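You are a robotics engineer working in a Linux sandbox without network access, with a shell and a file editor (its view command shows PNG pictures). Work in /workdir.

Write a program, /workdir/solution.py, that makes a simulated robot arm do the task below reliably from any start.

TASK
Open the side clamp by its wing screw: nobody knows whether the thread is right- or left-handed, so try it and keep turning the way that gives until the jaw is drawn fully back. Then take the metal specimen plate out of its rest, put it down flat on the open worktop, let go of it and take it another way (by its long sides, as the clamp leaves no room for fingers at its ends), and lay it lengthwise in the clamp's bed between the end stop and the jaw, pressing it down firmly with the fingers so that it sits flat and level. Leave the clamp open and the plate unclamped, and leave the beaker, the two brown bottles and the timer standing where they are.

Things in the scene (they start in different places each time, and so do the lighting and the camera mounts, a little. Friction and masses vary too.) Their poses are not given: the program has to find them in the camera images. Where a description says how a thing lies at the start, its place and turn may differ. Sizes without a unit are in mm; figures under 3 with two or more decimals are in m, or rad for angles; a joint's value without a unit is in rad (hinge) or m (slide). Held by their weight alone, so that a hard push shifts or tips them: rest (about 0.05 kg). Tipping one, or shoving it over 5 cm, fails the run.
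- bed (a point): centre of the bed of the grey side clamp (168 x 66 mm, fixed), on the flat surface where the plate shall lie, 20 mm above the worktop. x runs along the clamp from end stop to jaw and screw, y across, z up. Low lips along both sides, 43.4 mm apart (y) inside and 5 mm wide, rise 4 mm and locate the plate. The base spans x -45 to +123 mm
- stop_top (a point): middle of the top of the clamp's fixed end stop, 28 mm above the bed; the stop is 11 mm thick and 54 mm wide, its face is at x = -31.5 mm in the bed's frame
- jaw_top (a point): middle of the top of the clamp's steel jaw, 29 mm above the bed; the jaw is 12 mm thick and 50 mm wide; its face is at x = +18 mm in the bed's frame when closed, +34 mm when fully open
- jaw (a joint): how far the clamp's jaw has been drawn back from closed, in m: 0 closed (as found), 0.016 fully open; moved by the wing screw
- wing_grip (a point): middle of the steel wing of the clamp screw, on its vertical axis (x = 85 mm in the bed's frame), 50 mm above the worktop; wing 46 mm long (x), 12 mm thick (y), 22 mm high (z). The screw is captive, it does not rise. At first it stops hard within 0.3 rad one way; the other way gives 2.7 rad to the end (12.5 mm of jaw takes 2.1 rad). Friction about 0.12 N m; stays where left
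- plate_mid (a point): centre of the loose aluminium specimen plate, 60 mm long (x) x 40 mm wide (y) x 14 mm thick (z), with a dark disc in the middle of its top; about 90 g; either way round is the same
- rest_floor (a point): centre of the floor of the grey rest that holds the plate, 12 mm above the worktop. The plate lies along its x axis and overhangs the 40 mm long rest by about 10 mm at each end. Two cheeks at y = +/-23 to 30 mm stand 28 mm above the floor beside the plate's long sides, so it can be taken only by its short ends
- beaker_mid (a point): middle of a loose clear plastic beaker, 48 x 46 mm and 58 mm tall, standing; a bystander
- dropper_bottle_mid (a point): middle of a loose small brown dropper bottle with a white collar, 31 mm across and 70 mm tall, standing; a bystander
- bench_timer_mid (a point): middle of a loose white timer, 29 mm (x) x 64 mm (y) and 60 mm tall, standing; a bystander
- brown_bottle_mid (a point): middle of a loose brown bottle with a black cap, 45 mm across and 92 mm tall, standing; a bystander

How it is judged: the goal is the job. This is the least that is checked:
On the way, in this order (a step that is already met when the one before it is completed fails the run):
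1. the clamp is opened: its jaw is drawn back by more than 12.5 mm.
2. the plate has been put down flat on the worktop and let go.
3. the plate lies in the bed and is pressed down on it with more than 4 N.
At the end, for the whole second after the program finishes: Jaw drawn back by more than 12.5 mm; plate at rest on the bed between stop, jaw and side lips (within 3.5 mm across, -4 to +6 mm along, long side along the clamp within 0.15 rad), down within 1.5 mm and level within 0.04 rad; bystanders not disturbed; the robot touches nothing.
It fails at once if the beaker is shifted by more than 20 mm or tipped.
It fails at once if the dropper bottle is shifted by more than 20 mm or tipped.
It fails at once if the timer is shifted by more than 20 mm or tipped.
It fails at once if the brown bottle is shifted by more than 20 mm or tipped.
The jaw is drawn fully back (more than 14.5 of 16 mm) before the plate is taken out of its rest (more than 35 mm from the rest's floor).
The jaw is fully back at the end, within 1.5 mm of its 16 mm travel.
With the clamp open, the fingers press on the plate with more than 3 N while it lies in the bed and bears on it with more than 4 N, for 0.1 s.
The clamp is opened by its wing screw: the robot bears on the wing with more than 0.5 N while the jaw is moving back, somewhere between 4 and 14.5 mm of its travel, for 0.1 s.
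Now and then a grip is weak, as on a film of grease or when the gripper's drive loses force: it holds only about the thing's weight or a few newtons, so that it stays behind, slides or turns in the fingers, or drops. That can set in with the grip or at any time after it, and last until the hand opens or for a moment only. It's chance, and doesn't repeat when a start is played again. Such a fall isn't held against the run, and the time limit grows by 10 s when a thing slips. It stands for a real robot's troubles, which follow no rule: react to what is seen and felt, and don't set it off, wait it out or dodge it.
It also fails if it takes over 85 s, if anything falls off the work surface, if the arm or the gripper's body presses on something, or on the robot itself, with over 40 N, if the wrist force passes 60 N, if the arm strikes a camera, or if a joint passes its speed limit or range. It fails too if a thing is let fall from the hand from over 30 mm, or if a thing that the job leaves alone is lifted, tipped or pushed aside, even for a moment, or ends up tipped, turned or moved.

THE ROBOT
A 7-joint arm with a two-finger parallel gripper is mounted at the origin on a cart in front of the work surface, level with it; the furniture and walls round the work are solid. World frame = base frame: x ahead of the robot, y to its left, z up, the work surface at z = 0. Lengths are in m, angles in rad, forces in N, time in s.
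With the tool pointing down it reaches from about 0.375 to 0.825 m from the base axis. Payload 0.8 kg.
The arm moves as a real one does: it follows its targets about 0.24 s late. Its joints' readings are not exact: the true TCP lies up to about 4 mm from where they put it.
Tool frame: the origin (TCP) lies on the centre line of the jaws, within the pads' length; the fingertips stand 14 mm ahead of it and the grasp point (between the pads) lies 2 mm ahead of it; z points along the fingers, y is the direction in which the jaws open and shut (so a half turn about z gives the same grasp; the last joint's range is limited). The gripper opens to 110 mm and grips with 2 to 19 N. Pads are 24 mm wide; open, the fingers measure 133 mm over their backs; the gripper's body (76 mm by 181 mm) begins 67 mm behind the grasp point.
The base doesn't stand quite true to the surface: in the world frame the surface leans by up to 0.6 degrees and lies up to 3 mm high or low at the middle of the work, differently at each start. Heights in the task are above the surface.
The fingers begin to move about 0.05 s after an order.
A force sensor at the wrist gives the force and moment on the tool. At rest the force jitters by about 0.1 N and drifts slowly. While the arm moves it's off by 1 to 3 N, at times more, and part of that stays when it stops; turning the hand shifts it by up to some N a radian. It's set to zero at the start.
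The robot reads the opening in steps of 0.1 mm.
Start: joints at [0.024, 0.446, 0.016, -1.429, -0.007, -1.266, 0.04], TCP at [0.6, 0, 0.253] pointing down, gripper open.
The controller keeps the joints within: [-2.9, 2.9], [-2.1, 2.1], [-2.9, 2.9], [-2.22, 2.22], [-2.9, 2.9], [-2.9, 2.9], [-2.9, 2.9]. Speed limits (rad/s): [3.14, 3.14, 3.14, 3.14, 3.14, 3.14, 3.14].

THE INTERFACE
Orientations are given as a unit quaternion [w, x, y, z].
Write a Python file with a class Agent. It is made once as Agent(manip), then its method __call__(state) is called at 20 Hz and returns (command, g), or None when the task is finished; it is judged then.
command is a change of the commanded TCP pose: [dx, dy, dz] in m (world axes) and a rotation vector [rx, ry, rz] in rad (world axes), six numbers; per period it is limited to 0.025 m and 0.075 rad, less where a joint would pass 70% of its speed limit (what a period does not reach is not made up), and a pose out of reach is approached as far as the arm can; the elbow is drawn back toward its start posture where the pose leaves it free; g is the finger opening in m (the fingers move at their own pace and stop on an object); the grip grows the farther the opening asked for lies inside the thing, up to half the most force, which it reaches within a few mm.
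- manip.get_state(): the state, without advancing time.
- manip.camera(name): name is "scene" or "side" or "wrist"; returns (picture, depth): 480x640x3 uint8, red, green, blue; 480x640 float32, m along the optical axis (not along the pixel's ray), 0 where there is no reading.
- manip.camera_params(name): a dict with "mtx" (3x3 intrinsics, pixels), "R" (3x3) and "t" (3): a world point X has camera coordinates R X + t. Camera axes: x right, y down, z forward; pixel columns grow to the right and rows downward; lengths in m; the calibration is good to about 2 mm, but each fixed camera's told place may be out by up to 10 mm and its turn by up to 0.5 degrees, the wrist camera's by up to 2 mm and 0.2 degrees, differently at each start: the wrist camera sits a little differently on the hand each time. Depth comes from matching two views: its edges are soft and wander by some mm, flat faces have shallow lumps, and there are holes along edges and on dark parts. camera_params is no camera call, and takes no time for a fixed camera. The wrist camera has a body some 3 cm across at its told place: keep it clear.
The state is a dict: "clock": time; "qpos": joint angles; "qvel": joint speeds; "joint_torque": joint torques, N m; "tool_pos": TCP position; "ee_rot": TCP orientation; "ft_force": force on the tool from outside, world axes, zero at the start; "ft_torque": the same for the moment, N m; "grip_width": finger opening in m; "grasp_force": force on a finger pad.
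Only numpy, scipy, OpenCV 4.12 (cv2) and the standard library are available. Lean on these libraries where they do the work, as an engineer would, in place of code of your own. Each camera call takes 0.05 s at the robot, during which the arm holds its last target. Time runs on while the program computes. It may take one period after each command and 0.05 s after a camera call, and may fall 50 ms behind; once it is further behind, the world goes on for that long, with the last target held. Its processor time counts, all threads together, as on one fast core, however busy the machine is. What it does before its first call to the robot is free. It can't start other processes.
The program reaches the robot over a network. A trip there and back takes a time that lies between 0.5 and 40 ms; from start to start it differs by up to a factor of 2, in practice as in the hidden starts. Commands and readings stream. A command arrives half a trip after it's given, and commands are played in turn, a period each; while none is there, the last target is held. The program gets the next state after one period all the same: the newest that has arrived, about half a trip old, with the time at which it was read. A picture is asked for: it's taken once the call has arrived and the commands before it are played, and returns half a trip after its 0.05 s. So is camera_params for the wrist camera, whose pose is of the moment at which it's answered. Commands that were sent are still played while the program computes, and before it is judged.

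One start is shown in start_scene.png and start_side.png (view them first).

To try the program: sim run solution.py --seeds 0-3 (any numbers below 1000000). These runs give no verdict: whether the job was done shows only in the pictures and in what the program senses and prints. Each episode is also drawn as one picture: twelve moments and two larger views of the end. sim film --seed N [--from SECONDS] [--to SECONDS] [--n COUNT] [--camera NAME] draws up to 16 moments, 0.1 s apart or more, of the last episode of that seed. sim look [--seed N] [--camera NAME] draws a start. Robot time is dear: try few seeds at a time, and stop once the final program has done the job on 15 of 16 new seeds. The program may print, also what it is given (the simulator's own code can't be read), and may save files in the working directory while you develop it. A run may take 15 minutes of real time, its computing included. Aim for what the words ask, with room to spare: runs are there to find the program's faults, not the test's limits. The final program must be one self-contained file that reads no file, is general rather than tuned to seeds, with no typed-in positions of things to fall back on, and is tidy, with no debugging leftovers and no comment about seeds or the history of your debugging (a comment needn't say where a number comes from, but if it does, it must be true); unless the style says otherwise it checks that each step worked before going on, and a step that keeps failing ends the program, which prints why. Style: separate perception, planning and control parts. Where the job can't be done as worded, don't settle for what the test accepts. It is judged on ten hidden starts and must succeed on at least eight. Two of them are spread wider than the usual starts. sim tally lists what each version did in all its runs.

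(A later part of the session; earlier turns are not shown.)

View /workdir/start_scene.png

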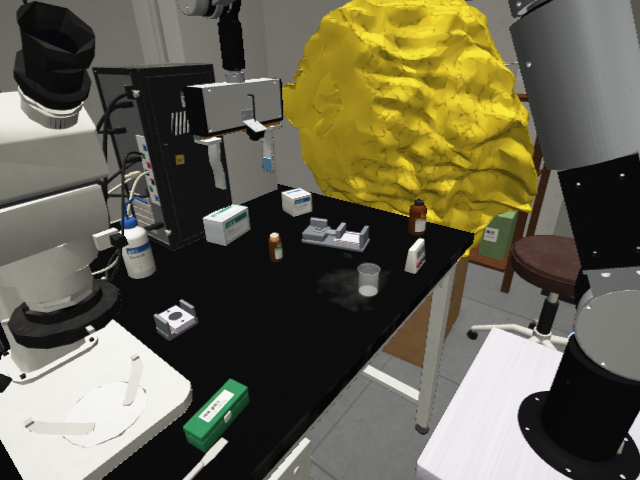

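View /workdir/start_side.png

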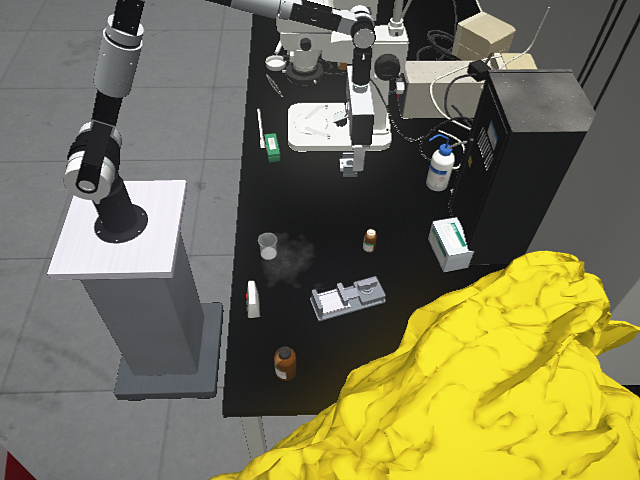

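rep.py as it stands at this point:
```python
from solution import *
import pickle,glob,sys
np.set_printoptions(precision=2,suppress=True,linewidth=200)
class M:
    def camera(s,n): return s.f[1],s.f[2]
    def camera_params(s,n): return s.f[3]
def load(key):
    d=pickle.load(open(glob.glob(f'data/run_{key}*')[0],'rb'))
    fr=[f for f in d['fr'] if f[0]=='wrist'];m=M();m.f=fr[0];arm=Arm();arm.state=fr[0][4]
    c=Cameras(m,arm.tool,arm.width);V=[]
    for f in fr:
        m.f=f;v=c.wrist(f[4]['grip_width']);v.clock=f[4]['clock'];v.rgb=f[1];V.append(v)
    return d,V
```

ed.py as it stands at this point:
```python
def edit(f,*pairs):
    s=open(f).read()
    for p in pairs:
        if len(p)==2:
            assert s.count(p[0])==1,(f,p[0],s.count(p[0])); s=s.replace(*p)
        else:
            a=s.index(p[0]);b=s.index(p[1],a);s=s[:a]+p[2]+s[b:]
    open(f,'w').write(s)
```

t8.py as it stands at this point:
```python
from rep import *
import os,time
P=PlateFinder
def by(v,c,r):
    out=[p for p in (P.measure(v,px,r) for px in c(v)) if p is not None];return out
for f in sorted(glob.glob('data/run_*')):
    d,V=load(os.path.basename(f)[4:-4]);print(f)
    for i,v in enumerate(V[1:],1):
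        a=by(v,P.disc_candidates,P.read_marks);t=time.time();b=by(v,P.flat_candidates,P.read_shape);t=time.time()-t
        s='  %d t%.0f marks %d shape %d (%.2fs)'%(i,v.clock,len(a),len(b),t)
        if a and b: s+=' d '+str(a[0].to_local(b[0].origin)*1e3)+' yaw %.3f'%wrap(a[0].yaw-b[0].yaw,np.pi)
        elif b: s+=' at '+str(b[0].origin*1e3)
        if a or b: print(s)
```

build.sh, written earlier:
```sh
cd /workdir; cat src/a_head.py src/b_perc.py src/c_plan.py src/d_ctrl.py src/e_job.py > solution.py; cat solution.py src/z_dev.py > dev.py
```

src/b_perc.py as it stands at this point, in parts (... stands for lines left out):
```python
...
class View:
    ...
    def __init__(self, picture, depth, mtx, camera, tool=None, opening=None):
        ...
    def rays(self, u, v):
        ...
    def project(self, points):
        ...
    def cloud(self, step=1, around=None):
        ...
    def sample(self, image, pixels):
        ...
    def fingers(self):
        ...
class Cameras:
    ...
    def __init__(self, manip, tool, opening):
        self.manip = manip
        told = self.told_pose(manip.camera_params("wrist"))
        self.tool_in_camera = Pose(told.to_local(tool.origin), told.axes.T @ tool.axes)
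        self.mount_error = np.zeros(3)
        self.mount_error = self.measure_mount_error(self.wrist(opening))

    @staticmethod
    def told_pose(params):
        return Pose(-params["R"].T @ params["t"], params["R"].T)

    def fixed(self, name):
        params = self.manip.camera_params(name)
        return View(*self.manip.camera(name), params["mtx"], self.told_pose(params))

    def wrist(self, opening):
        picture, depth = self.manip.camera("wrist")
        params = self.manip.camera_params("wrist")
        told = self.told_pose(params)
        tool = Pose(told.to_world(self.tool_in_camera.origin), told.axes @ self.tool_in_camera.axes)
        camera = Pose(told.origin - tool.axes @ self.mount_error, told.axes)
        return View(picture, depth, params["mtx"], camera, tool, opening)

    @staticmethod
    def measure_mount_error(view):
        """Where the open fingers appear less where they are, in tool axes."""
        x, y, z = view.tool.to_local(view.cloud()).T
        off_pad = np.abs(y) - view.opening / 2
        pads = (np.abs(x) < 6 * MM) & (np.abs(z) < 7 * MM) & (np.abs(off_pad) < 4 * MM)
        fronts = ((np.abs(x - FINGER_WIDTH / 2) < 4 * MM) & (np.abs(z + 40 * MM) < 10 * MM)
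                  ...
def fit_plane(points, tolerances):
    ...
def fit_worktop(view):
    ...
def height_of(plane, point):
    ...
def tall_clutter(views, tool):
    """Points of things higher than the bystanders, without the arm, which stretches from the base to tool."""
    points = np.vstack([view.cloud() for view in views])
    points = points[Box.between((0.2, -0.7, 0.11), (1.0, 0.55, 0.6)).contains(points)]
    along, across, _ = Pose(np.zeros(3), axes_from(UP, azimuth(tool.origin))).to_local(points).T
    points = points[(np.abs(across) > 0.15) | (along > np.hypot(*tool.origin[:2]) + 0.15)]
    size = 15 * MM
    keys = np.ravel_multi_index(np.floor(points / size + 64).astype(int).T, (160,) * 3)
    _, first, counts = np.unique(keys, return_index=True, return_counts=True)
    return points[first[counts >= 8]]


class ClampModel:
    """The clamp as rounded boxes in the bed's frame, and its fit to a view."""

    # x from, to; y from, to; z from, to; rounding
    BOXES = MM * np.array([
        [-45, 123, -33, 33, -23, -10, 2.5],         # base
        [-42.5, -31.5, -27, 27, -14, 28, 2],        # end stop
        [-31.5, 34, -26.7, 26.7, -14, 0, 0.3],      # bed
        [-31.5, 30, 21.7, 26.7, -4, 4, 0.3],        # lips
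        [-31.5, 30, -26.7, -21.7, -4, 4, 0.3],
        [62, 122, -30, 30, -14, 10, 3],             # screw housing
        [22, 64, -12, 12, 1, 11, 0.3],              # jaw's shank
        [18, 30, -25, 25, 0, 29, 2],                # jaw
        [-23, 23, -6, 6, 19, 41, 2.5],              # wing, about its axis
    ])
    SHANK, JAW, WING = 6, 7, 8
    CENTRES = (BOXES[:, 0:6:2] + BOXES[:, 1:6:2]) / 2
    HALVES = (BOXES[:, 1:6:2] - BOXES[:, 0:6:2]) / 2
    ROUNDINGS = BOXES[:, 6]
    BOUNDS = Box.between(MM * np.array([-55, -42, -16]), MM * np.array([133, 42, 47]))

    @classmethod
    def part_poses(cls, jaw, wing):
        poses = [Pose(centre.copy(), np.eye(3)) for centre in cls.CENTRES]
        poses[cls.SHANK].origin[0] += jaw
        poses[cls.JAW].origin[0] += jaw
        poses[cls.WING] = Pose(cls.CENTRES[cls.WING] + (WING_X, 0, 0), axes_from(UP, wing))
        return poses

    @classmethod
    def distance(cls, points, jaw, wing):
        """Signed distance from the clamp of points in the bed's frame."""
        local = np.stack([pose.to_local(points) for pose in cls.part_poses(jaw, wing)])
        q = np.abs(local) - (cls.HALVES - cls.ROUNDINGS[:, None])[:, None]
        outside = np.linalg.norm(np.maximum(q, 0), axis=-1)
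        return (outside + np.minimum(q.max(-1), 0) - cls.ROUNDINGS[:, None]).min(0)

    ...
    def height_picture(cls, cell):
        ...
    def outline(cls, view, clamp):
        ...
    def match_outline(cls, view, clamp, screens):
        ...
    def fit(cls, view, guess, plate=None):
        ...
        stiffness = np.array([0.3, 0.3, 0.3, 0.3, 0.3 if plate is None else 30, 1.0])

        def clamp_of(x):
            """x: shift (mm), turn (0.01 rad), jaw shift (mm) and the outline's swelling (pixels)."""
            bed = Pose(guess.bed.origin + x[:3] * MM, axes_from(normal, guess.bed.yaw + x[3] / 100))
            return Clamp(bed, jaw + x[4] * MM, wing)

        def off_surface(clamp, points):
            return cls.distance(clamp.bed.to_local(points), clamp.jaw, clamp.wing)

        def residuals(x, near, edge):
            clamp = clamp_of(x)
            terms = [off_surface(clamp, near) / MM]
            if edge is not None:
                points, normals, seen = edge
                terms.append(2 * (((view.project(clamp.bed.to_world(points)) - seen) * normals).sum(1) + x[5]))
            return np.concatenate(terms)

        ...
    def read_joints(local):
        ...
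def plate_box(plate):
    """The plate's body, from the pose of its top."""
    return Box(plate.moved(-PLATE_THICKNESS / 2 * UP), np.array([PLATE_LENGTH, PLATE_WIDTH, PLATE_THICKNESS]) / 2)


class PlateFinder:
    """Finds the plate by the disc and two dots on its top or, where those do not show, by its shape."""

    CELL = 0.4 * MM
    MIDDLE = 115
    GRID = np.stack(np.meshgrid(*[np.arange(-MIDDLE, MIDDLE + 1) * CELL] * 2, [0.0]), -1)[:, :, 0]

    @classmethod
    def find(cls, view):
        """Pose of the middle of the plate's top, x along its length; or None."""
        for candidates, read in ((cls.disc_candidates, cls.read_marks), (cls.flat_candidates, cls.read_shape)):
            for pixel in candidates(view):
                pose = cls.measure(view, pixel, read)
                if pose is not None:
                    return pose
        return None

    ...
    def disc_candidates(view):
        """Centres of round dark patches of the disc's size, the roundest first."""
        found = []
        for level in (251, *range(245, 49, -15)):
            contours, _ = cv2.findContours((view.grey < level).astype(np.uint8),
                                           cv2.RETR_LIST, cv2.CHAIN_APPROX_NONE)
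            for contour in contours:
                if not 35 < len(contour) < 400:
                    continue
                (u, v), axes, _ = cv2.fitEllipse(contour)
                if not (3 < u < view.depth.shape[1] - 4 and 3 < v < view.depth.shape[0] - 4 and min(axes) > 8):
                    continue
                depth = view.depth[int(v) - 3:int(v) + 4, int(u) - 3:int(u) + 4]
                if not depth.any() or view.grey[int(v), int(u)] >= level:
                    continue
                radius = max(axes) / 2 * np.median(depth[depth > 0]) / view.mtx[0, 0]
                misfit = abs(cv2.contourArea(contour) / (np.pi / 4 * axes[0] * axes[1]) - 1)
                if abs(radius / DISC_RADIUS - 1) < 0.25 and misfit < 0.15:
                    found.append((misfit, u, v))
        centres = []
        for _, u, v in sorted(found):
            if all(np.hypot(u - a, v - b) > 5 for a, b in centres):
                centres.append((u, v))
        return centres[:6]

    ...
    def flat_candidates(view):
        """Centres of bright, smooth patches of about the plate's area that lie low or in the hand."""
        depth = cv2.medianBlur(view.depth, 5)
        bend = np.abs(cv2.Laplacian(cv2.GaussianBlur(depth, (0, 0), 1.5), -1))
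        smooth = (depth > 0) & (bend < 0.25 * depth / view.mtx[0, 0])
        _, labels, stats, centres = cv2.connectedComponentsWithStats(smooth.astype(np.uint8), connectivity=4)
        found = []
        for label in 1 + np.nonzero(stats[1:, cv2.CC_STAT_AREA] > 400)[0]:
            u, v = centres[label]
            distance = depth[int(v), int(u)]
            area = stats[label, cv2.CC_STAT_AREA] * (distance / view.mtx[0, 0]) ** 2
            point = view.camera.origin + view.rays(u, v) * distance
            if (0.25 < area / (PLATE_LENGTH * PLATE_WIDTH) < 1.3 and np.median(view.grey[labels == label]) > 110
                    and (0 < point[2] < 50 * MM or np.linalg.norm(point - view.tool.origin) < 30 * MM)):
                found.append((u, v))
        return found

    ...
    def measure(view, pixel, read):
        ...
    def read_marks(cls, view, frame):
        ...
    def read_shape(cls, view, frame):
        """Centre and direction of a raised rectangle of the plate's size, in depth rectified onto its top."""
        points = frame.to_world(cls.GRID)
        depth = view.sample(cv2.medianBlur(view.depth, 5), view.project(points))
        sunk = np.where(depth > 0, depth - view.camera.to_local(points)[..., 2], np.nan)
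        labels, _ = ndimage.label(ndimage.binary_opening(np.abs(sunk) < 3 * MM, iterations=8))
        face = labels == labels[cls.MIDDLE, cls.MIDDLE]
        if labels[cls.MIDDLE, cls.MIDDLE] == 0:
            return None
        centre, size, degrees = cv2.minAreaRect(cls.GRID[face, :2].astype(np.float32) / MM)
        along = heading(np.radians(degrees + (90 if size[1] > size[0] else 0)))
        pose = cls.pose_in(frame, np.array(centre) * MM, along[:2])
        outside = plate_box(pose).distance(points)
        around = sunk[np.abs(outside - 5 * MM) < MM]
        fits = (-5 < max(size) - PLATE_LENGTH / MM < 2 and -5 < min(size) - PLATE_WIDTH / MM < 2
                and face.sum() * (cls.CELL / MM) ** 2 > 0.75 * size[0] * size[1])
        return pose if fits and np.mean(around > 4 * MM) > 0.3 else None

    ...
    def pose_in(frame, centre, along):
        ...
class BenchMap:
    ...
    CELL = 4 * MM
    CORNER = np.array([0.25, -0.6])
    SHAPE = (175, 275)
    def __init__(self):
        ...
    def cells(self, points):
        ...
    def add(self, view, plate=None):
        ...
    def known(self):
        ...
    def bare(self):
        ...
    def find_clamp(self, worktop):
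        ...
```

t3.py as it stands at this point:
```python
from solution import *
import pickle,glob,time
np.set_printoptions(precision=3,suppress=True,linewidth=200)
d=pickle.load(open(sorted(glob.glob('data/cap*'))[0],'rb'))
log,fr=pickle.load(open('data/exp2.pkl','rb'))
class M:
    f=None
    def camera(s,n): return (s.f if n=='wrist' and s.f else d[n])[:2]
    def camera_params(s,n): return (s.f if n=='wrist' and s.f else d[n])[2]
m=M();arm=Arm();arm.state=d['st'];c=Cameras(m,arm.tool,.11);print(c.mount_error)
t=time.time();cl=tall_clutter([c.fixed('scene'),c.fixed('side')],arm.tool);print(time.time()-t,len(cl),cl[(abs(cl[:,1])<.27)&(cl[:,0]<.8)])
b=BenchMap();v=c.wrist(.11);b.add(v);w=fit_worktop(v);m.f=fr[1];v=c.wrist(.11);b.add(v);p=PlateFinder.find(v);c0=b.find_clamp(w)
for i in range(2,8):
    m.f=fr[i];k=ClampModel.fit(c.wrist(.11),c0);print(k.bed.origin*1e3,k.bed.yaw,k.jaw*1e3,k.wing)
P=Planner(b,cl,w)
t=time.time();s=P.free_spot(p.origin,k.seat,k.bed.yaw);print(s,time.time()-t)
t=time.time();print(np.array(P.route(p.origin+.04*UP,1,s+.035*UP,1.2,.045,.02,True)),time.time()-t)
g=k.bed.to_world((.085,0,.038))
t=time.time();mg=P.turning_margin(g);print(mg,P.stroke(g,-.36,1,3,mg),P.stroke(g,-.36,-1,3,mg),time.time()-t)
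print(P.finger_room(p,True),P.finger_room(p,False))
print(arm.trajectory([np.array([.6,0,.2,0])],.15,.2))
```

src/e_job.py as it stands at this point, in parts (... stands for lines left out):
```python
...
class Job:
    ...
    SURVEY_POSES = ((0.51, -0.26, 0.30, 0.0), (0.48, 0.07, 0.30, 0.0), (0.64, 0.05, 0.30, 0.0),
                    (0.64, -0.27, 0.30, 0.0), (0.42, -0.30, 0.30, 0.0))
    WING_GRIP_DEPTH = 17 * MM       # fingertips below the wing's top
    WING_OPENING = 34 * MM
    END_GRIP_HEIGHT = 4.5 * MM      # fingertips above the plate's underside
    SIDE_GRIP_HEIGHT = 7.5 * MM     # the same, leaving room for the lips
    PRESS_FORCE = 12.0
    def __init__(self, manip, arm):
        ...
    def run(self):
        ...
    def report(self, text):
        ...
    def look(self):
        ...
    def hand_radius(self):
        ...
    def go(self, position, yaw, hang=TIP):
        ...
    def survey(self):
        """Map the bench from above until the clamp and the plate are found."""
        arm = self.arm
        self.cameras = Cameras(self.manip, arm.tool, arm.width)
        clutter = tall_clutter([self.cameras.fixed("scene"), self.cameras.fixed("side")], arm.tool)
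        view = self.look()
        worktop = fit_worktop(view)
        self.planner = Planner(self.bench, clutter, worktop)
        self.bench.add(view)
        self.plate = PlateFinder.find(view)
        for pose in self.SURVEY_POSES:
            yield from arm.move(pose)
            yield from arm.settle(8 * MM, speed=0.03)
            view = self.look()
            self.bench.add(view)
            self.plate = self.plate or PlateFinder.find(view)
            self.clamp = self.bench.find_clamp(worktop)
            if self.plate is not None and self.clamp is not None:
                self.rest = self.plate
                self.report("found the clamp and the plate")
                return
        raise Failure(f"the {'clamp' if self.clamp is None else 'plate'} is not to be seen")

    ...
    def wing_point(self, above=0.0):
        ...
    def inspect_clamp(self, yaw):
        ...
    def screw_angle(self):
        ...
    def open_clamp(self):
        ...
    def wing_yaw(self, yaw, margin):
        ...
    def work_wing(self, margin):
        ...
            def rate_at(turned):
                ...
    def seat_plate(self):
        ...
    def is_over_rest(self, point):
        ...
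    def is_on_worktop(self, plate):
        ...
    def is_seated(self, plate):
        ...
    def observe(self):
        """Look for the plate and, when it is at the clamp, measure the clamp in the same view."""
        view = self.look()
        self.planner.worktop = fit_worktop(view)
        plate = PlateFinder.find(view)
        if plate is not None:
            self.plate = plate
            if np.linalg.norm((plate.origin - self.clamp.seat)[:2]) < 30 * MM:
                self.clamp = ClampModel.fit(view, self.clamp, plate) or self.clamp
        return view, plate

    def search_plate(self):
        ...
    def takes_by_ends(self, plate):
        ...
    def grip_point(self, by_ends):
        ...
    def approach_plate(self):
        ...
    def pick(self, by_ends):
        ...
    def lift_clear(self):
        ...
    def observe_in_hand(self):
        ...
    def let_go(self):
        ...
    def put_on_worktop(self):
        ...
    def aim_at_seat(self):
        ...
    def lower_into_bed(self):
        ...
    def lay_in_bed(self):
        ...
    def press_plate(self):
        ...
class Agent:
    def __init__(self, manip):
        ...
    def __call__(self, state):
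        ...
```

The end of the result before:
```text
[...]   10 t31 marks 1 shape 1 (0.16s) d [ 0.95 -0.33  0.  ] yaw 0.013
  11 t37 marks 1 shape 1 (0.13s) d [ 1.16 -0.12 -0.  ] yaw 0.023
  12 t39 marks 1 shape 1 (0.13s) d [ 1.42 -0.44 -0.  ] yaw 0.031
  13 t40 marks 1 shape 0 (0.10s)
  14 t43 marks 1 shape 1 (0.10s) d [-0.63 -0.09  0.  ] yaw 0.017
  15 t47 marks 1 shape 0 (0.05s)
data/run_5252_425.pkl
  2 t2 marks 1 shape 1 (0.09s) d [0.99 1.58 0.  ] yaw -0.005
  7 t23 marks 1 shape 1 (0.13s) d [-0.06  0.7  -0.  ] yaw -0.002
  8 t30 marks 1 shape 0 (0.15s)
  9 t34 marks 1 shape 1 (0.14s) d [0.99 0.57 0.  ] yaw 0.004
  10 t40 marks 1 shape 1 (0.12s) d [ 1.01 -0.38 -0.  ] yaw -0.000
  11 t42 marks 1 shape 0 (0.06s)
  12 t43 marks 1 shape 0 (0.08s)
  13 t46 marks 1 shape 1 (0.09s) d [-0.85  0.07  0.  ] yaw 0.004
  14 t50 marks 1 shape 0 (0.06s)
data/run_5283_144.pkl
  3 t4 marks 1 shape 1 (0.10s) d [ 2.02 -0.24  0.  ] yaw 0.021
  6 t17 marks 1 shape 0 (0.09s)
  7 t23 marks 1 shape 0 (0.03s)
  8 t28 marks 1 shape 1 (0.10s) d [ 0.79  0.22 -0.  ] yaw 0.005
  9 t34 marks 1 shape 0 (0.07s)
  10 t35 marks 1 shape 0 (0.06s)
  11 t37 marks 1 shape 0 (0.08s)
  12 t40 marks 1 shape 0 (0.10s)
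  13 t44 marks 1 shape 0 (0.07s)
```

```bash
cd /workdir; cat > t9.py <<'E'
from rep import *
import os
P=cls=PlateFinder;ims=[]
for f in sorted(glob.glob('data/run_*')):
    d,V=load(os.path.basename(f)[4:-4])
    for i,view in enumerate(V[1:],1):
        a=[p for p in (P.measure(view,px,P.read_marks) for px in P.disc_candidates(view)) if p is not None]
        if not a: continue
        frame=a[0];px=view.project(frame.origin);c=P.flat_candidates(view)
        points=frame.to_world(cls.GRID);depth=view.sample(cv2.medianBlur(view.depth,5),view.project(points))
        sunk=np.where(depth>0,depth-view.camera.to_local(points)[...,2],np.nan)
        labels,_=ndimage.label(ndimage.binary_opening(np.abs(sunk)<3*MM,iterations=8));face=labels==labels[115,115]
        ce,size,deg=cv2.minAreaRect(cls.GRID[face,:2].astype(np.float32)/MM)
        around=sunk[np.abs(plate_box(frame).distance(points)-5*MM)<MM]
        print(f[9:13],i,'cand',any(np.hypot(*(np.array(k)-px))<25 for k in c),np.round(sorted(size),1),'fill %.2f below %.2f'%(face.sum()*.16/size[0]/size[1],np.mean(around>4*MM)))
        im=cv2.applyColorMap(np.clip(np.nan_to_num(sunk,nan=-1)*1e4+128,0,255).astype(np.uint8),cv2.COLORMAP_TURBO);im[face]//=2;ims.append(im)
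ims+=[ims[0]*0]*(-len(ims)%8)
cv2.imwrite('m.png',np.vstack([np.hstack(ims[i:i+8]) for i in range(0,len(ims),8)]))
E
python3 t9.py
```

View /workdir/m.png

```text
4942 1 cand True [48.5 60.1] fill 0.73 below 0.59
4942 2 cand True [38.8 57.6] fill 0.94 below 0.60
4942 6 cand True [40.2 58.5] fill 0.92 below 0.61
4942 7 cand False [40.8 65.2] fill 0.90 below 0.66
4942 8 cand True [39.6 60.8] fill 0.95 below 0.91
4942 9 cand True [43.6 60.4] fill 0.89 below 0.61
4942 10 cand True [44.  61.2] fill 0.87 below 0.60
4942 11 cand False [43.6 67.5] fill 0.85 below 0.17
4942 12 cand True [39.6 63.6] fill 0.91 below 0.52
4942 13 cand True [41.2 64.9] fill 0.92 below 0.54
5149 1 cand True [46.4 59.6] fill 0.77 below 0.64
5149 2 cand True [42.4 58.6] fill 0.87 below 0.61
5149 6 cand True [41.2 59.6] fill 0.88 below 0.57
5149 7 cand True [42.  59.6] fill 0.87 below 0.55
5149 8 cand True [40.8 59.2] fill 0.89 below 0.59
5149 9 cand False [40.5 63.6] fill 0.91 below 0.66
5149 10 cand True [39.6 60.4] fill 0.95 below 0.93
5149 11 cand True [43.2 60.4] fill 0.88 below 0.59
5149 12 cand True [42.4 60.4] fill 0.90 below 0.59
5149 13 cand True [43.6 66.8] fill 0.89 below 0.17
5149 14 cand True [39.4 58. ] fill 0.96 below 0.50
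5149 15 cand True [39.3 63.4] fill 0.91 below 0.53
5252 2 cand True [41.6 57.2] fill 0.92 below 0.67
5252 7 cand True [40.  58.8] fill 0.90 below 0.65
5252 8 cand False [41.5 64. ] fill 0.88 below 0.67
5252 9 cand True [39.2 59.2] fill 0.96 below 1.00
5252 10 cand True [42.8 60.4] fill 0.90 below 0.63
5252 11 cand True [42.8 60.4] fill 0.90 below 0.64
5252 12 cand False [42.8 66.8] fill 0.91 below 0.18
5252 13 cand True [39.2 62.8] fill 0.91 below 0.51
5252 14 cand True [40.  63.6] fill 0.93 below 0.53
5283 3 cand True [38.8 58.4] fill 0.91 below 0.54
5283 6 cand True [45.  59.4] fill 0.84 below 0.64
5283 7 cand False [40.4 63.6] fill 0.92 below 0.67
5283 8 cand True [39.2 60.4] fill 0.96 below 1.00
5283 9 cand True [43.2 60.4] fill 0.88 below 0.60
5283 10 cand True [42.4 60. ] fill 0.91 below 0.64
5283 11 cand True [42.4 67. ] fill 0.90 below 0.17
5283 12 cand True [39.6 63.6] fill 0.91 below 0.51
5283 13 cand True [39.6 64.8] fill 0.95 below 0.53
```

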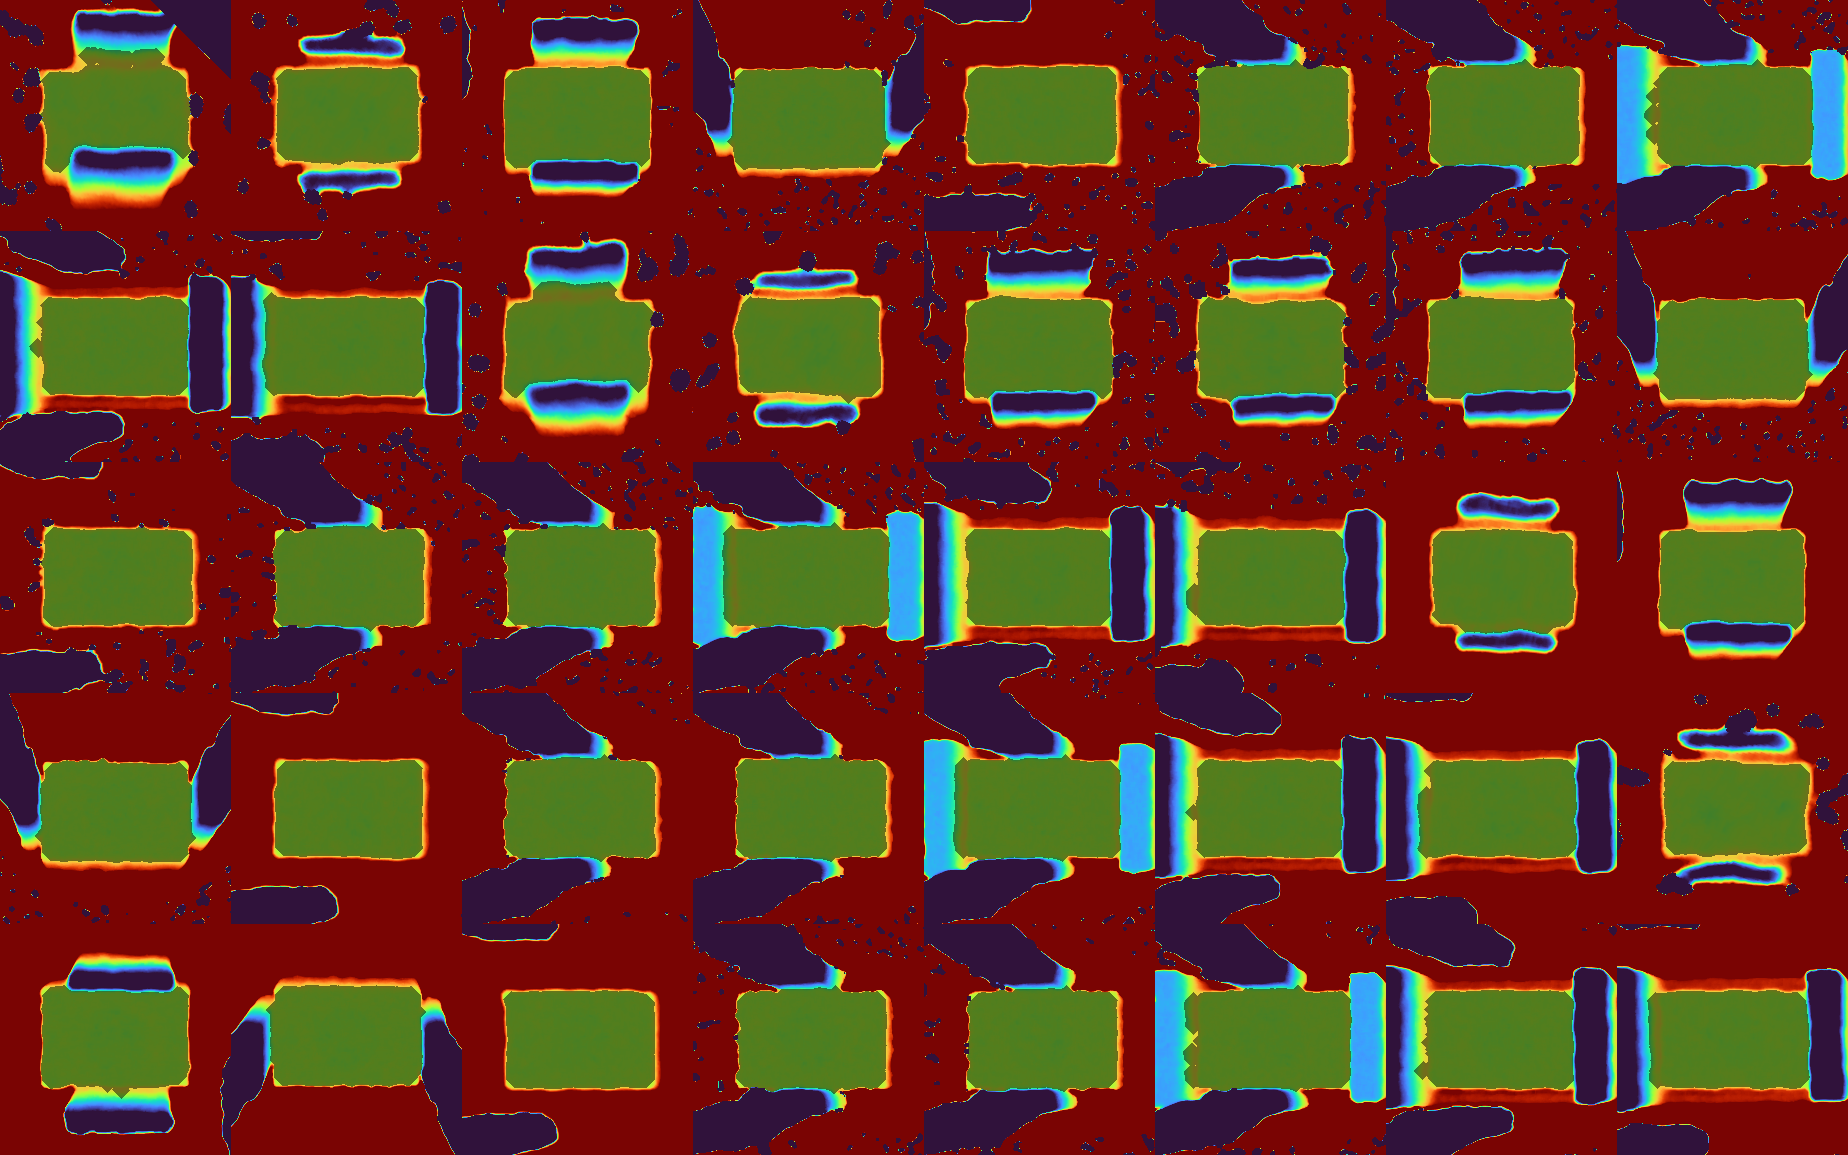

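```bash
cd /workdir; python3 - <<'E'
from ed import edit
edit('src/b_perc.py',
("        labels, _ = ndimage.label(ndimage.binary_opening","    @staticmethod\n    def pose_in",'''        labels, _ = ndimage.label(ndimage.binary_opening(np.abs(sunk) < 3 * MM, iterations=4))
        face = labels == labels[cls.MIDDLE, cls.MIDDLE]
        if labels[cls.MIDDLE, cls.MIDDLE] == 0 or face.sum() * cls.CELL ** 2 < 0.6 * PLATE_LENGTH * PLATE_WIDTH:
            return None
        rim = cls.GRID[face & ~ndimage.binary_erosion(face)]
        half = np.array([PLATE_LENGTH, PLATE_WIDTH, 1.0]) / 2

        def off_outline(x, points=rim):
            """x: centre (mm) and turn (0.03 rad) of the plate's outline."""
            return Box(Pose(np.r_[x[:2] * MM, 0.0], axes_from(UP, 0.03 * x[2])), half).distance(points) / MM

        inner = cls.GRID[face, :2]
        start = np.r_[inner.mean(0) / MM, azimuth(np.linalg.eigh(np.cov(inner.T))[1][:, 1]) / 0.03]
        x = optimize.least_squares(off_outline, start, loss="cauchy", x_scale=1.0, ftol=1e-4).x
        around = sunk[np.abs(off_outline(x, cls.GRID) - 5) < 1]
        if np.mean(np.abs(off_outline(x)) < 1.5) < 0.55 or np.mean(around > 4 * MM) < 0.12:
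            return None
        return cls.pose_in(frame, x[:2] * MM, heading(0.03 * x[2])[:2])

'''),
('"""Centres of bright, smooth patches of about the plate\'s area that lie low or in the hand."""',
 '"""The place between the pads, and centres of low, bright, smooth patches of about the plate\'s area."""'),
("        found = []\n        for label in 1 +","        found = [tuple(view.project(view.tool.to_world((0, 0, 6 * MM))))]\n        for label in 1 +"),
("            if (0.25 < area","                found.append((u, v))\n        return found",'''            if (0.25 < area / (PLATE_LENGTH * PLATE_WIDTH) < 1.3 and 0 < point[2] < 55 * MM
                    and np.median(view.grey[labels == label]) > 110):
'''))
E
sh build.sh; OMP_NUM_THREADS=1 python3 t8.py; python3 - <<'E'
from rep import *
log,fr=pickle.load(open('data/exp2.pkl','rb'));P=PlateFinder
for i,f in enumerate(fr):
    st=f[3];T=Pose(st['tool_pos'],Rotation.from_quat(st['ee_rot'],scalar_first=True).as_matrix())
    v=View(f[0],f[1],f[2]['mtx'],Cameras.told_pose(f[2]),T,st['grip_width'])
    print(i,[np.round(p.origin*1e3).tolist() for p in (P.measure(v,px,P.read_shape) for px in P.flat_candidates(v)) if p is not None],end='; ')
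E
```

```text
data/run_4942_265.pkl
  1 t0 marks 1 shape 0 (0.17s)
  2 t2 marks 1 shape 1 (0.17s) d [ 2.17 -0.4   0.  ] yaw -0.048
  6 t22 marks 2 shape 1 (0.14s) d [0.57 0.63 0.  ] yaw 0.011
  7 t29 marks 2 shape 1 (0.17s) d [0.12 1.37 0.  ] yaw 0.005
  8 t33 marks 1 shape 2 (0.34s) d [ 0.81 -0.08  0.  ] yaw -0.003
  9 t39 marks 3 shape 1 (0.13s) d [ 1.21 -0.12 -0.  ] yaw 0.005
  10 t40 marks 2 shape 1 (0.12s) d [ 1.2  -0.06 -0.  ] yaw 0.000
  11 t42 marks 1 shape 1 (0.12s) d [ 0.02 -0.1   0.  ] yaw 0.004
  12 t45 marks 2 shape 2 (0.24s) d [-1.17 -0.09 -0.  ] yaw -0.007
  13 t49 marks 1 shape 1 (0.15s) d [-2.01 -0.04 -0.  ] yaw -0.001
data/run_5149_272.pkl
  1 t0 marks 1 shape 1 (0.32s) d [ 0.63 -5.57 -0.1 ] yaw 0.019
  2 t2 marks 1 shape 1 (0.13s) d [-0.76 -0.37 -0.  ] yaw -0.036
  6 t16 marks 1 shape 1 (0.13s) d [0.13 0.67 0.  ] yaw -0.027
  7 t20 marks 1 shape 1 (0.34s) d [0.29 1.16 0.01] yaw -0.025
  8 t21 marks 1 shape 1 (0.14s) d [-0.95 -0.85 -0.  ] yaw 0.072
  9 t27 marks 1 shape 1 (0.16s) d [0.07 1.25 0.  ] yaw 0.001
  10 t31 marks 1 shape 2 (0.32s) d [ 1.12 -0.17  0.  ] yaw -0.000
  11 t37 marks 1 shape 1 (0.18s) d [ 1.24 -0.31 -0.  ] yaw -0.000
  12 t39 marks 1 shape 1 (0.18s) d [ 1.27 -0.37 -0.  ] yaw 0.003
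  13 t40 marks 1 shape 2 (0.35s) d [-3.61 -0.29 -0.02] yaw 0.001
  14 t43 marks 1 shape 2 (0.33s) d [-1.61 -0.11  0.  ] yaw -0.006
  15 t47 marks 1 shape 1 (0.21s) d [-0.81  0.38 -0.  ] yaw -0.023
data/run_5252_425.pkl
  2 t2 marks 1 shape 1 (0.19s) d [ 2.5   1.54 -0.01] yaw -0.011
  7 t23 marks 1 shape 1 (0.15s) d [0.81 1.1  0.  ] yaw 0.001
  8 t30 marks 1 shape 1 (0.24s) d [0.18 1.38 0.  ] yaw -0.014
  9 t34 marks 1 shape 2 (0.31s) d [ 0.98 -0.05  0.01] yaw -0.022
  10 t40 marks 1 shape 1 (0.14s) d [ 1.21 -0.16 -0.  ] yaw -0.003
  11 t42 marks 1 shape 1 (0.12s) d [ 1.21 -0.05  0.  ] yaw 0.002
  12 t43 marks 1 shape 1 (0.18s) d [-3.6  -0.04 -0.01] yaw 0.006
  13 t46 marks 1 shape 2 (0.28s) d [-1.46  0.06 -0.  ] yaw 0.000
  14 t50 marks 1 shape 1 (0.16s) d [-2.09 -0.04 -0.01] yaw -0.004
data/run_5283_144.pkl
  3 t4 marks 1 shape 0 (0.17s)
  6 t17 marks 1 shape 1 (0.16s) d [-0.06  0.36  0.  ] yaw -0.027
  7 t23 marks 1 shape 1 (0.16s) d [-0.12 -1.53  0.  ] yaw -0.000
  8 t28 marks 1 shape 1 (0.16s) d [ 1.17  0.1  -0.  ] yaw 0.010
  9 t34 marks 1 shape 1 (0.13s) d [ 1.29 -0.15 -0.  ] yaw -0.003
  10 t35 marks 1 shape 1 (0.16s) d [ 1.26 -0.05 -0.  ] yaw 0.006
  11 t37 marks 1 shape 2 (0.29s) d [ 0.89 -0.21  0.  ] yaw 0.010
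  12 t40 marks 1 shape 2 (0.28s) d [-1.58  0.02 -0.01] yaw -0.008
  13 t44 marks 1 shape 1 (0.18s) d [-2.74  0.03 -0.02] yaw 0.008
0 [[517.0, 55.0, 19.0]]; 1 [[560.0, -318.0, 21.0]]; 2 [[515.0, 41.0, 19.0]]; 3 []; 4 []; 5 []; 6 []; 7 []; 8 [[563.0, -319.0, 22.0]]; 9 [[562.0, -318.0, 22.0]]; 10 []; 11 [];
```

```bash
cd /workdir; python3 - <<'E'
from ed import edit
edit('src/b_perc.py',
("    def find(cls, view):","    @staticmethod\n    def disc_candidates",'''    def find(cls, view, clamp=None):
        """Pose of the middle of the plate's top, x along its length; or None.

        The clamp's bed has much the plate's shape, so shape alone counts only once the clamp is known.
        """
        for pixel in cls.disc_candidates(view):
            pose = cls.measure(view, pixel, cls.read_marks)
            if pose is not None:
                return pose
        for pixel in [] if clamp is None else cls.flat_candidates(view):
            pose = cls.measure(view, pixel, cls.read_shape)
            if pose is not None and ClampModel.distance(clamp.bed.to_local([pose.origin]), clamp.jaw, clamp.wing) > 7 * MM:
                return pose
        return None

'''),
("            if pose is not None and ClampModel.distance(clamp.bed.to_local([pose.origin]), clamp.jaw, clamp.wing) > 7 * MM:\n",
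 "            if pose is not None and ClampModel.gap(clamp, pose.origin[None])[0] > 7 * MM:\n"),
("    def distance(cls, points, jaw, wing):","        q = np.abs(local)",'''    def gap(cls, clamp, points):
        """Signed distance of world points from the clamp's surface."""
        points = clamp.bed.to_local(points)
        local = np.stack([pose.to_local(points) for pose in cls.part_poses(clamp.jaw, clamp.wing)])
'''),
("        def off_surface(clamp, points):","        def residuals(",""),
("< 0.6 * PLATE_LENGTH * PLATE_WIDTH","< 0.8 * PLATE_LENGTH * PLATE_WIDTH"))
s=open('src/b_perc.py').read().replace("off_surface(","cls.gap(");open('src/b_perc.py','w').write(s)
edit('src/e_job.py',
('''            self.plate = self.plate or PlateFinder.find(view)
            self.clamp = self.bench.find_clamp(worktop)
''','''            self.clamp = self.bench.find_clamp(worktop)
            self.plate = self.plate or PlateFinder.find(view, self.clamp)
'''),
("        plate = PlateFinder.find(view)\n        if plate is not None:","        plate = PlateFinder.find(view, self.clamp)\n        if plate is not None:"))
E
sh build.sh; rm -f data/run_*
sed "s/^DROPS = .*/DROPS = []\nPlateFinder.disc_candidates = staticmethod(lambda view: [])/" dev.py > drop1.py
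sed "s/^DROPS = .*/DROPS = [('rest',.024),('clamp',.072)]/" dev.py > drop2.py
sim run drop1.py --seeds 23,26; sim run drop2.py --seeds 10
cat > t8.py <<'E'
from rep import *
import os
P=PlateFinder
for f in sorted(glob.glob('data/run_*')):
    d,V=load(os.path.basename(f)[4:-4]);print(f)
    for i,v in enumerate(V[1:],1):
        b=[p for p in (P.measure(v,px,P.read_shape) for px in P.flat_candidates(v)) if p is not None]
        if b: print('  t%.0f'%v.clock,[np.round(p.origin*1e3).tolist() for p in b])
E
OMP_NUM_THREADS=1 python3 t8.py
```

```text
seed 23: ran (85.88 s, 2.26 s of it while the program computed)
  peaks (forces smoothed over 0.04 s; joint_speed as a share of its limit): {'wrist_N': 14.19, 'joint_speed': 0.41}
  printed:
      1.9 s  found the clamp and the plate
     12.3 s  turn ended 'stop': jaw back 16.0 mm by the wing, 16.3 mm by sight
          obs 14.7 tool [ 1.1 -1.9 50.7] tilt 0.004 bed [  24.9 -251.2    5.3] yaw 0.233 [575.4  55.1  23.4]
     16.7 s  took the plate by its ends
          obs 21.8 tool [0.3 0.3 4.4] tilt 0.004 bed [ -55.3 -127.    12.3] yaw -0.001 [575.4  55.1  23.4]
     23.5 s  put the plate on the worktop
          obs 26.2 tool [-1.3  2.  52.7] tilt 0.008 bed [ -55.1 -128.5   -7.1] yaw -0.003 [575.4  55.1  23.4]
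     28.4 s  took the plate by its long sides
          obs 31.5 tool [1.4 0.5 6.8] tilt 0.008 bed [ 2.8  0.2 62. ] yaw 0.000 [575.1  54.5  22.6]
          obs 33.0 tool [1.4 0.4 6.9] tilt 0.008 bed [ 0.5 -0.1 47.2] yaw -0.001 [575.7  54.3  22.6]
          obs 34.8 tool [-2.8  0.3  6.8] tilt 0.004 bed [-2.7  0.2 22.2] yaw -0.015 [575.4  54.3  22.6]
     37.3 s  laid the plate in the bed
          obs 38.0 tool [ 2.4 -1.4 26.7] tilt 0.008 bed [ 5.8  1.1 14.2] yaw -0.001 [575.5  54.4  22.9]
          obs 39.3 tool [-0.7  0.2 52. ] tilt 0.006 bed [ 5.5  1.1 14.2] yaw -0.005 [575.1  54.5  23. ]
     41.2 s  took the plate by its long sides
          obs 44.5 tool [0.5 0.4 8.2] tilt 0.010 bed [ 56.9 129.7   9. ] yaw 0.014 [575.1  54.5  23. ]
     46.2 s  put the plate on the worktop
          obs 47.5 tool [-0.5 -0.2 51. ] tilt 0.008 bed [ 56.4 130.   -5.3] yaw 0.007 [575.1  54.5  23. ]
     49.3 s  took the plate by its long sides
          obs 52.2 tool [0.6 0.3 7.9] tilt 0.010 bed [ 1.7 -0.3 60.9] yaw 0.009 [574.9  54.4  22.7]
          obs 53.6 tool [0.6 0.3 7.9] tilt 0.010 bed [ 1.  -0.3 47.3] yaw -0.006 [575.1  54.5  22.6]
          obs 55.4 tool [-3.   0.3  7.9] tilt 0.009 bed [-2.7 -0.1 22.1] yaw -0.011 [575.4  54.3  22.6]
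     57.9 s  laid the plate in the bed
          obs 58.7 tool [ 2.4 -1.1 26.7] tilt 0.009 bed [ 6.   1.1 14.2] yaw -0.007 [575.5  54.4  23. ]
          obs 60.0 tool [-0.3  0.3 52.4] tilt 0.006 bed [ 6.1  0.9 14.2] yaw -0.003 [575.1  54.5  22.9]
     62.0 s  took the plate by its long sides
          obs 65.2 tool [0.1 0.3 8. ] tilt 0.009 bed [ 56.5 129.9   9.3] yaw 0.008 [575.1  54.5  22.9]
     66.9 s  put the plate on the worktop
          obs 68.1 tool [-0.7  0.2 51. ] tilt 0.009 bed [ 55.8 129.8  -5.1] yaw -0.007 [575.1  54.5  22.9]
     69.9 s  took the plate by its long sides
          obs 72.8 tool [0.7 0.3 7.9] tilt 0.011 bed [ 1.9 -0.4 60.7] yaw 0.010 [574.9  54.4  22.7]
          obs 74.2 tool [0.7 0.3 7.9] tilt 0.010 bed [ 0.9 -0.3 47.3] yaw -0.007 [575.1  54.5  22.6]
          obs 76.0 tool [-2.8  0.4  7.9] tilt 0.009 bed [-2.7 -0.1 22.1] yaw -0.005 [575.5  54.3  22.6]
     78.5 s  laid the plate in the bed
          obs 79.3 tool [-3.7 -0.7 26.7] tilt 0.007 bed [-0.2  1.  14.2] yaw 0.000 [575.5  54.6  23. ]
    max q7 2.24 carry z 90 slid True
    saved 4837_708 mount [-0.54  0.36  0.  ]
          obs 84.1 tool [ 1.   1.1 63.2] tilt 0.011 bed [ 1.   0.6 14.2] yaw 0.012 [574.8  54.4  22.9]
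     84.1 s  pressed the plate: +1.0 mm along, +0.6 mm across, top 14.2 mm above the bed
     84.1 s  done
    max q7 2.24 carry z 90 slid True
    saved 4837_708 mount [-0.54  0.36  0.  ]
seed 26: stopped at 85.00 s: out of time (85.0 s, 2.31 s of it while the program computed)
  peaks (forces smoothed over 0.04 s; joint_speed as a share of its limit): {'wrist_N': 12.78, 'joint_speed': 0.43}
  printed:
      1.8 s  found the clamp and the plate
     15.1 s  turn ended 'free': jaw back 15.8 mm by the wing, 16.6 mm by sight
          obs 18.2 tool [-3.1  2.7 49.1] tilt 0.013 bed [ -39.4 -438.9    7.5] yaw -0.808 [560.6  97.6  16.6]
     20.1 s  took the plate by its ends
          obs 25.1 tool [2.2 0.5 4.3] tilt 0.012 bed [ -59.6 -132.4   14.2] yaw -0.044 [560.6  97.6  16.6]
     26.9 s  put the plate on the worktop
          obs 29.5 tool [ 0.1  1.1 52.4] tilt 0.011 bed [ -57.7 -133.9   -6.1] yaw -0.052 [560.6  97.6  16.6]
     32.0 s  took the plate by its long sides
          obs 35.5 tool [0.9 0.5 7.2] tilt 0.013 bed [ 1.3 -0.1 61.5] yaw 0.009 [561.4  97.5  16.1]
          obs 36.8 tool [0.9 0.3 7.2] tilt 0.013 bed [ 0.9  0.2 47.3] yaw -0.013 [561.5  97.5  16. ]
          obs 38.6 tool [-3.   0.4  7.2] tilt 0.010 bed [-2.6  0.2 22. ] yaw -0.004 [561.4  97.3  16.1]
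     41.0 s  laid the plate in the bed
          obs 41.8 tool [ 2.   0.4 26.8] tilt 0.010 bed [ 5.3  0.3 14.1] yaw 0.006 [561.7  97.4  16.5]
          obs 43.0 tool [-5.8 -0.1 52. ] tilt 0.008 bed [-0.1  0.2 14.2] yaw 0.010 [561.3  97.3  16.5]
     45.0 s  took the plate by its long sides
          obs 48.1 tool [6.1 0.4 8.1] tilt 0.013 bed [ -40.  -125.4    9. ] yaw -0.009 [561.3  97.3  16.5]
     49.7 s  put the plate on the worktop
          obs 51.0 tool [-0.2 -0.1 50.9] tilt 0.010 bed [ -40.2 -125.    -5.6] yaw 0.006 [561.3  97.3  16.5]
     52.8 s  took the plate by its long sides
          obs 55.5 tool [0.4 0.5 8. ] tilt 0.012 bed [ 1.  -1.2 61. ] yaw -0.008 [561.3  97.6  16.1]
          obs 56.9 tool [0.6 0.4 8. ] tilt 0.012 bed [ 1.2  0.6 47.3] yaw 0.006 [561.4  97.5  16. ]
          obs 58.6 tool [-3.1  0.4  7.9] tilt 0.010 bed [-2.5  0.2 22. ] yaw -0.009 [561.5  97.2  16.1]
     61.1 s  laid the plate in the bed
          obs 61.9 tool [ 2.1  0.4 26.6] tilt 0.011 bed [ 5.5  0.1 14.2] yaw -0.003 [561.8  97.4  16.5]
          obs 63.1 tool [-6.2 -0.1 52. ] tilt 0.010 bed [-0.3 -0.  14.1] yaw 0.003 [561.3  97.5  16.5]
     65.1 s  took the plate by its long sides
          obs 68.2 tool [6.1 0.4 8.1] tilt 0.014 bed [ -40.1 -125.7    8.9] yaw -0.004 [561.3  97.5  16.5]
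     69.8 s  put the plate on the worktop
          obs 71.1 tool [-0.2 -0.2 50.9] tilt 0.011 bed [ -40.1 -124.9   -5.7] yaw -0.008 [561.3  97.5  16.5]
     72.9 s  took the plate by its long sides
          obs 75.6 tool [0.5 0.5 7.9] tilt 0.012 bed [ 1.1 -1.2 61.1] yaw 0.004 [561.3  97.7  16.1]
          obs 77.2 tool [0.5 0.4 7.9] tilt 0.012 bed [ 0.9  0.6 47.1] yaw -0.001 [561.4  97.4  16.1]
          obs 79.0 tool [-3.3  0.4  7.9] tilt 0.011 bed [-2.5  0.4 22.1] yaw -0.005 [561.4  97.   16.1]
     81.7 s  laid the plate in the bed
          obs 82.5 tool [ 2.2  0.5 26.7] tilt 0.013 bed [ 5.8 -0.  14.1] yaw 0.001 [561.7  97.6  16.5]
    max q7 2.51 carry z 84 slid True
    saved 5050_388 mount [-1.71 -0.32  0.  ]
          obs 83.8 tool [-6.3  0.4 52. ] tilt 0.010 bed [-0.3 -0.2 14.1] yaw -0.000 [561.3  97.4  16.5]
seed 23 drawn, picture: /workdir/pics/film_45_23.png
seed 26 drawn, picture: /workdir/pics/film_45_26.png
2 run
seed 10: stopped at 85.00 s: out of time (85.0 s, 2.14 s of it while the program computed)
  peaks (forces smoothed over 0.04 s; joint_speed as a share of its limit): {'wrist_N': 16.47, 'joint_speed': 0.4}
  printed:
      1.9 s  found the clamp and the plate
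     11.8 s  turn ended 'stop': jaw back 16.1 mm by the wing, 16.4 mm by sight
          obs 14.7 tool [-0.7 -1.1 49.3] tilt 0.017 bed [ 135.4 -397.7    5. ] yaw 0.806 [492.9  79.5  21.1]
     16.5 s  took the plate by its ends
       >> forced drop rest 0.024 18.2
     18.8 s  the plate slipped out of the fingers
          obs 20.5 tool [  2.  -27.4 148. ] tilt 0.020 bed [ 170.4 -360.9   -5.9] yaw 0.801 [492.9  79.5  21.1]
          obs 22.9 tool [ 1.6  1.7 50.3] tilt 0.016 bed [ 171.8 -360.8   -6. ] yaw 0.803 [492.9  79.5  21.1]
     25.6 s  took the plate by its long sides
          obs 29.3 tool [-0.2  0.1  7.6] tilt 0.017 bed [  52.4 -127.7   11.2] yaw 0.000 [492.9  79.5  21.1]
     31.1 s  put the plate on the worktop
          obs 32.3 tool [-0.1 -0.3 51. ] tilt 0.017 bed [  52.5 -127.4   -6.3] yaw 0.001 [492.9  79.5  21.1]
     34.1 s  took the plate by its long sides
       >> forced drop clamp 0.072 36.0
     36.6 s  the plate slipped out of the fingers
          obs 37.9 tool [  8.9 100.2 144.8] tilt 0.020 bed [  11.9 -100.3   -6.7] yaw -0.072 [492.9  79.5  21.1]
          obs 39.9 tool [ 0.7  0.2 53.5] tilt 0.017 bed [  12.6 -100.8   -7.2] yaw -0.055 [492.9  79.5  21.1]
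     41.8 s  took the plate by its long sides
          obs 44.4 tool [0.3 0.2 7.4] tilt 0.016 bed [ 0.3 -0.2 62. ] yaw 0.001 [493.3  79.6  20.2]
          obs 45.9 tool [0.2 0.2 7.4] tilt 0.015 bed [ 0.7  0.5 47.3] yaw 0.003 [493.3  79.3  20.1]
          obs 47.7 tool [-3.1  0.3  7.4] tilt 0.017 bed [-2.3  0.2 22.1] yaw -0.005 [493.5  79.3  20.2]
     50.3 s  laid the plate in the bed
          obs 51.0 tool [ 2.4 -1.3 27. ] tilt 0.018 bed [ 6.   1.  14.1] yaw -0.002 [493.7  79.4  20.5]
          obs 52.3 tool [-0.5  0.1 52. ] tilt 0.017 bed [ 5.8  1.  14.1] yaw 0.006 [493.3  79.4  20.6]
     54.2 s  took the plate by its long sides
          obs 57.4 tool [0.4 0.3 8. ] tilt 0.016 bed [  41.2 -131.5    9. ] yaw 0.006 [493.3  79.4  20.6]
     59.1 s  put the plate on the worktop
          obs 60.3 tool [-0.5 -0.2 51.2] tilt 0.017 bed [  40.8 -131.2   -5.6] yaw 0.000 [493.3  79.4  20.6]
     62.2 s  took the plate by its long sides
          obs 65.2 tool [0.7 0.4 8. ] tilt 0.017 bed [ 1.1  0.  61. ] yaw -0.004 [493.3  79.8  20.2]
          obs 66.6 tool [0.7 0.2 8. ] tilt 0.018 bed [ 0.6  0.7 47.3] yaw 0.001 [493.4  79.4  20. ]
          obs 68.5 tool [-2.9  0.2  7.9] tilt 0.016 bed [-2.5  0.  22. ] yaw -0.001 [493.5  79.2  20.1]
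     71.0 s  laid the plate in the bed
          obs 71.8 tool [ 2.5 -1.4 27. ] tilt 0.016 bed [ 6.   0.7 14. ] yaw 0.003 [493.7  79.5  20.5]
          obs 73.0 tool [-0.3  0.3 52. ] tilt 0.018 bed [ 5.8  0.6 14. ] yaw 0.021 [493.4  79.4  20.6]
     75.0 s  took the plate by its long sides
          obs 78.2 tool [0.  0.3 8. ] tilt 0.016 bed [  40.8 -131.6    9. ] yaw -0.019 [493.4  79.4  20.6]
     79.8 s  put the plate on the worktop
          obs 81.1 tool [-0.2 -0.2 51.2] tilt 0.018 bed [  40.7 -131.3   -5.6] yaw -0.008 [493.4  79.4  20.6]
     83.0 s  took the plate by its long sides
    max q7 2.63 carry z 87 slid True
    saved 5020_385 mount [-1.32 -0.97  0.  ]
seed 10 drawn, picture: /workdir/pics/film_46_10.png
1 run
data/run_4837_708.pkl
  t0 [[561.0, 52.0, 23.0]]
  t2 [[516.0, -191.0, 30.0]]
  t15 [[514.0, -190.0, 30.0]]
  t22 [[481.0, -46.0, 36.0]]
  t26 [[480.0, -47.0, 17.0], [480.0, -47.0, 17.0]]
  t32 [[578.0, 54.0, 85.0]]
  t33 [[577.0, 54.0, 70.0]]
  t35 [[573.0, 55.0, 45.0]]
  t38 [[581.0, 54.0, 37.0], [582.0, 54.0, 37.0]]
  t39 [[581.0, 54.0, 37.0], [581.0, 54.0, 37.0]]
  t45 [[673.0, 157.0, 31.0], [673.0, 157.0, 31.0]]
  t47 [[672.0, 158.0, 17.0], [672.0, 158.0, 17.0]]
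  t52 [[577.0, 54.0, 84.0]]
  t54 [[576.0, 54.0, 70.0]]
  t55 [[573.0, 55.0, 45.0], [573.0, 55.0, 45.0]]
  t59 [[582.0, 53.0, 37.0], [582.0, 53.0, 37.0]]
  t60 [[581.0, 53.0, 37.0], [581.0, 53.0, 37.0]]
  t65 [[672.0, 158.0, 31.0], [672.0, 158.0, 31.0]]
  t68 [[671.0, 158.0, 17.0], [671.0, 158.0, 17.0]]
  t73 [[577.0, 54.0, 83.0]]
  t74 [[576.0, 54.0, 70.0]]
  t76 [[573.0, 55.0, 45.0]]
  t79 [[576.0, 56.0, 37.0], [582.0, 53.0, 37.0]]
  t84 [[576.0, 55.0, 37.0]]
data/run_5020_385.pkl
  t2 [[502.0, -338.0, 23.0]]
  t15 [[501.0, -342.0, 24.0]]
  t21 [[544.0, -315.0, 13.0]]
  t23 [[547.0, -316.0, 13.0]]
  t29 [[505.0, -59.0, 32.0]]
  t32 [[505.0, -58.0, 14.0]]
  t38 [[473.0, -20.0, 14.0]]
  t40 [[474.0, -20.0, 14.0]]
  t44 [[495.0, 79.0, 82.0]]
  t46 [[495.0, 79.0, 67.0]]
  t48 [[492.0, 80.0, 42.0]]
  t51 [[500.0, 78.0, 35.0], [500.0, 78.0, 35.0]]
  t52 [[499.0, 79.0, 35.0], [499.0, 79.0, 35.0]]
  t57 [[492.0, -58.0, 29.0]]
  t60 [[492.0, -58.0, 14.0]]
  t65 [[495.0, 79.0, 81.0]]
  t67 [[495.0, 79.0, 67.0]]
  t68 [[491.0, 80.0, 42.0], [491.0, 80.0, 42.0]]
  t72 [[500.0, 78.0, 34.0], [500.0, 78.0, 34.0]]
  t73 [[499.0, 78.0, 35.0], [499.0, 78.0, 35.0]]
  t78 [[492.0, -58.0, 29.0]]
  t81 [[492.0, -58.0, 14.0]]
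data/run_5050_388.pkl
  t0 [[548.0, 105.0, 17.0]]
  t2 [[603.0, -338.0, 22.0]]
  t18 [[605.0, -341.0, 23.0]]
  t25 [[527.0, -44.0, 31.0], [527.0, -44.0, 31.0]]
  t30 [[529.0, -45.0, 11.0]]
  t35 [[563.0, 98.0, 78.0]]
  t37 [[563.0, 98.0, 63.0]]
  t39 [[559.0, 97.0, 38.0], [559.0, 97.0, 38.0]]
  t42 [[567.0, 99.0, 31.0], [567.0, 99.0, 31.0]]
  t43 [[561.0, 98.0, 31.0], [561.0, 98.0, 31.0]]
  t48 [[546.0, -33.0, 26.0], [546.0, -33.0, 26.0]]
  t51 [[546.0, -33.0, 11.0], [546.0, -33.0, 11.0]]
  t56 [[563.0, 97.0, 77.0]]
  t57 [[563.0, 98.0, 63.0]]
  t59 [[559.0, 97.0, 38.0], [559.0, 97.0, 38.0]]
  t62 [[567.0, 99.0, 31.0], [567.0, 99.0, 31.0]]
  t63 [[561.0, 97.0, 31.0], [561.0, 97.0, 31.0]]
  t68 [[546.0, -33.0, 26.0], [546.0, -33.0, 26.0]]
  t71 [[546.0, -33.0, 11.0], [546.0, -33.0, 11.0]]
  t76 [[563.0, 97.0, 77.0]]
  t77 [[563.0, 98.0, 63.0]]
  t79 [[559.0, 97.0, 38.0], [559.0, 97.0, 38.0]]
  t82 [[568.0, 99.0, 31.0], [568.0, 99.0, 31.0]]
```

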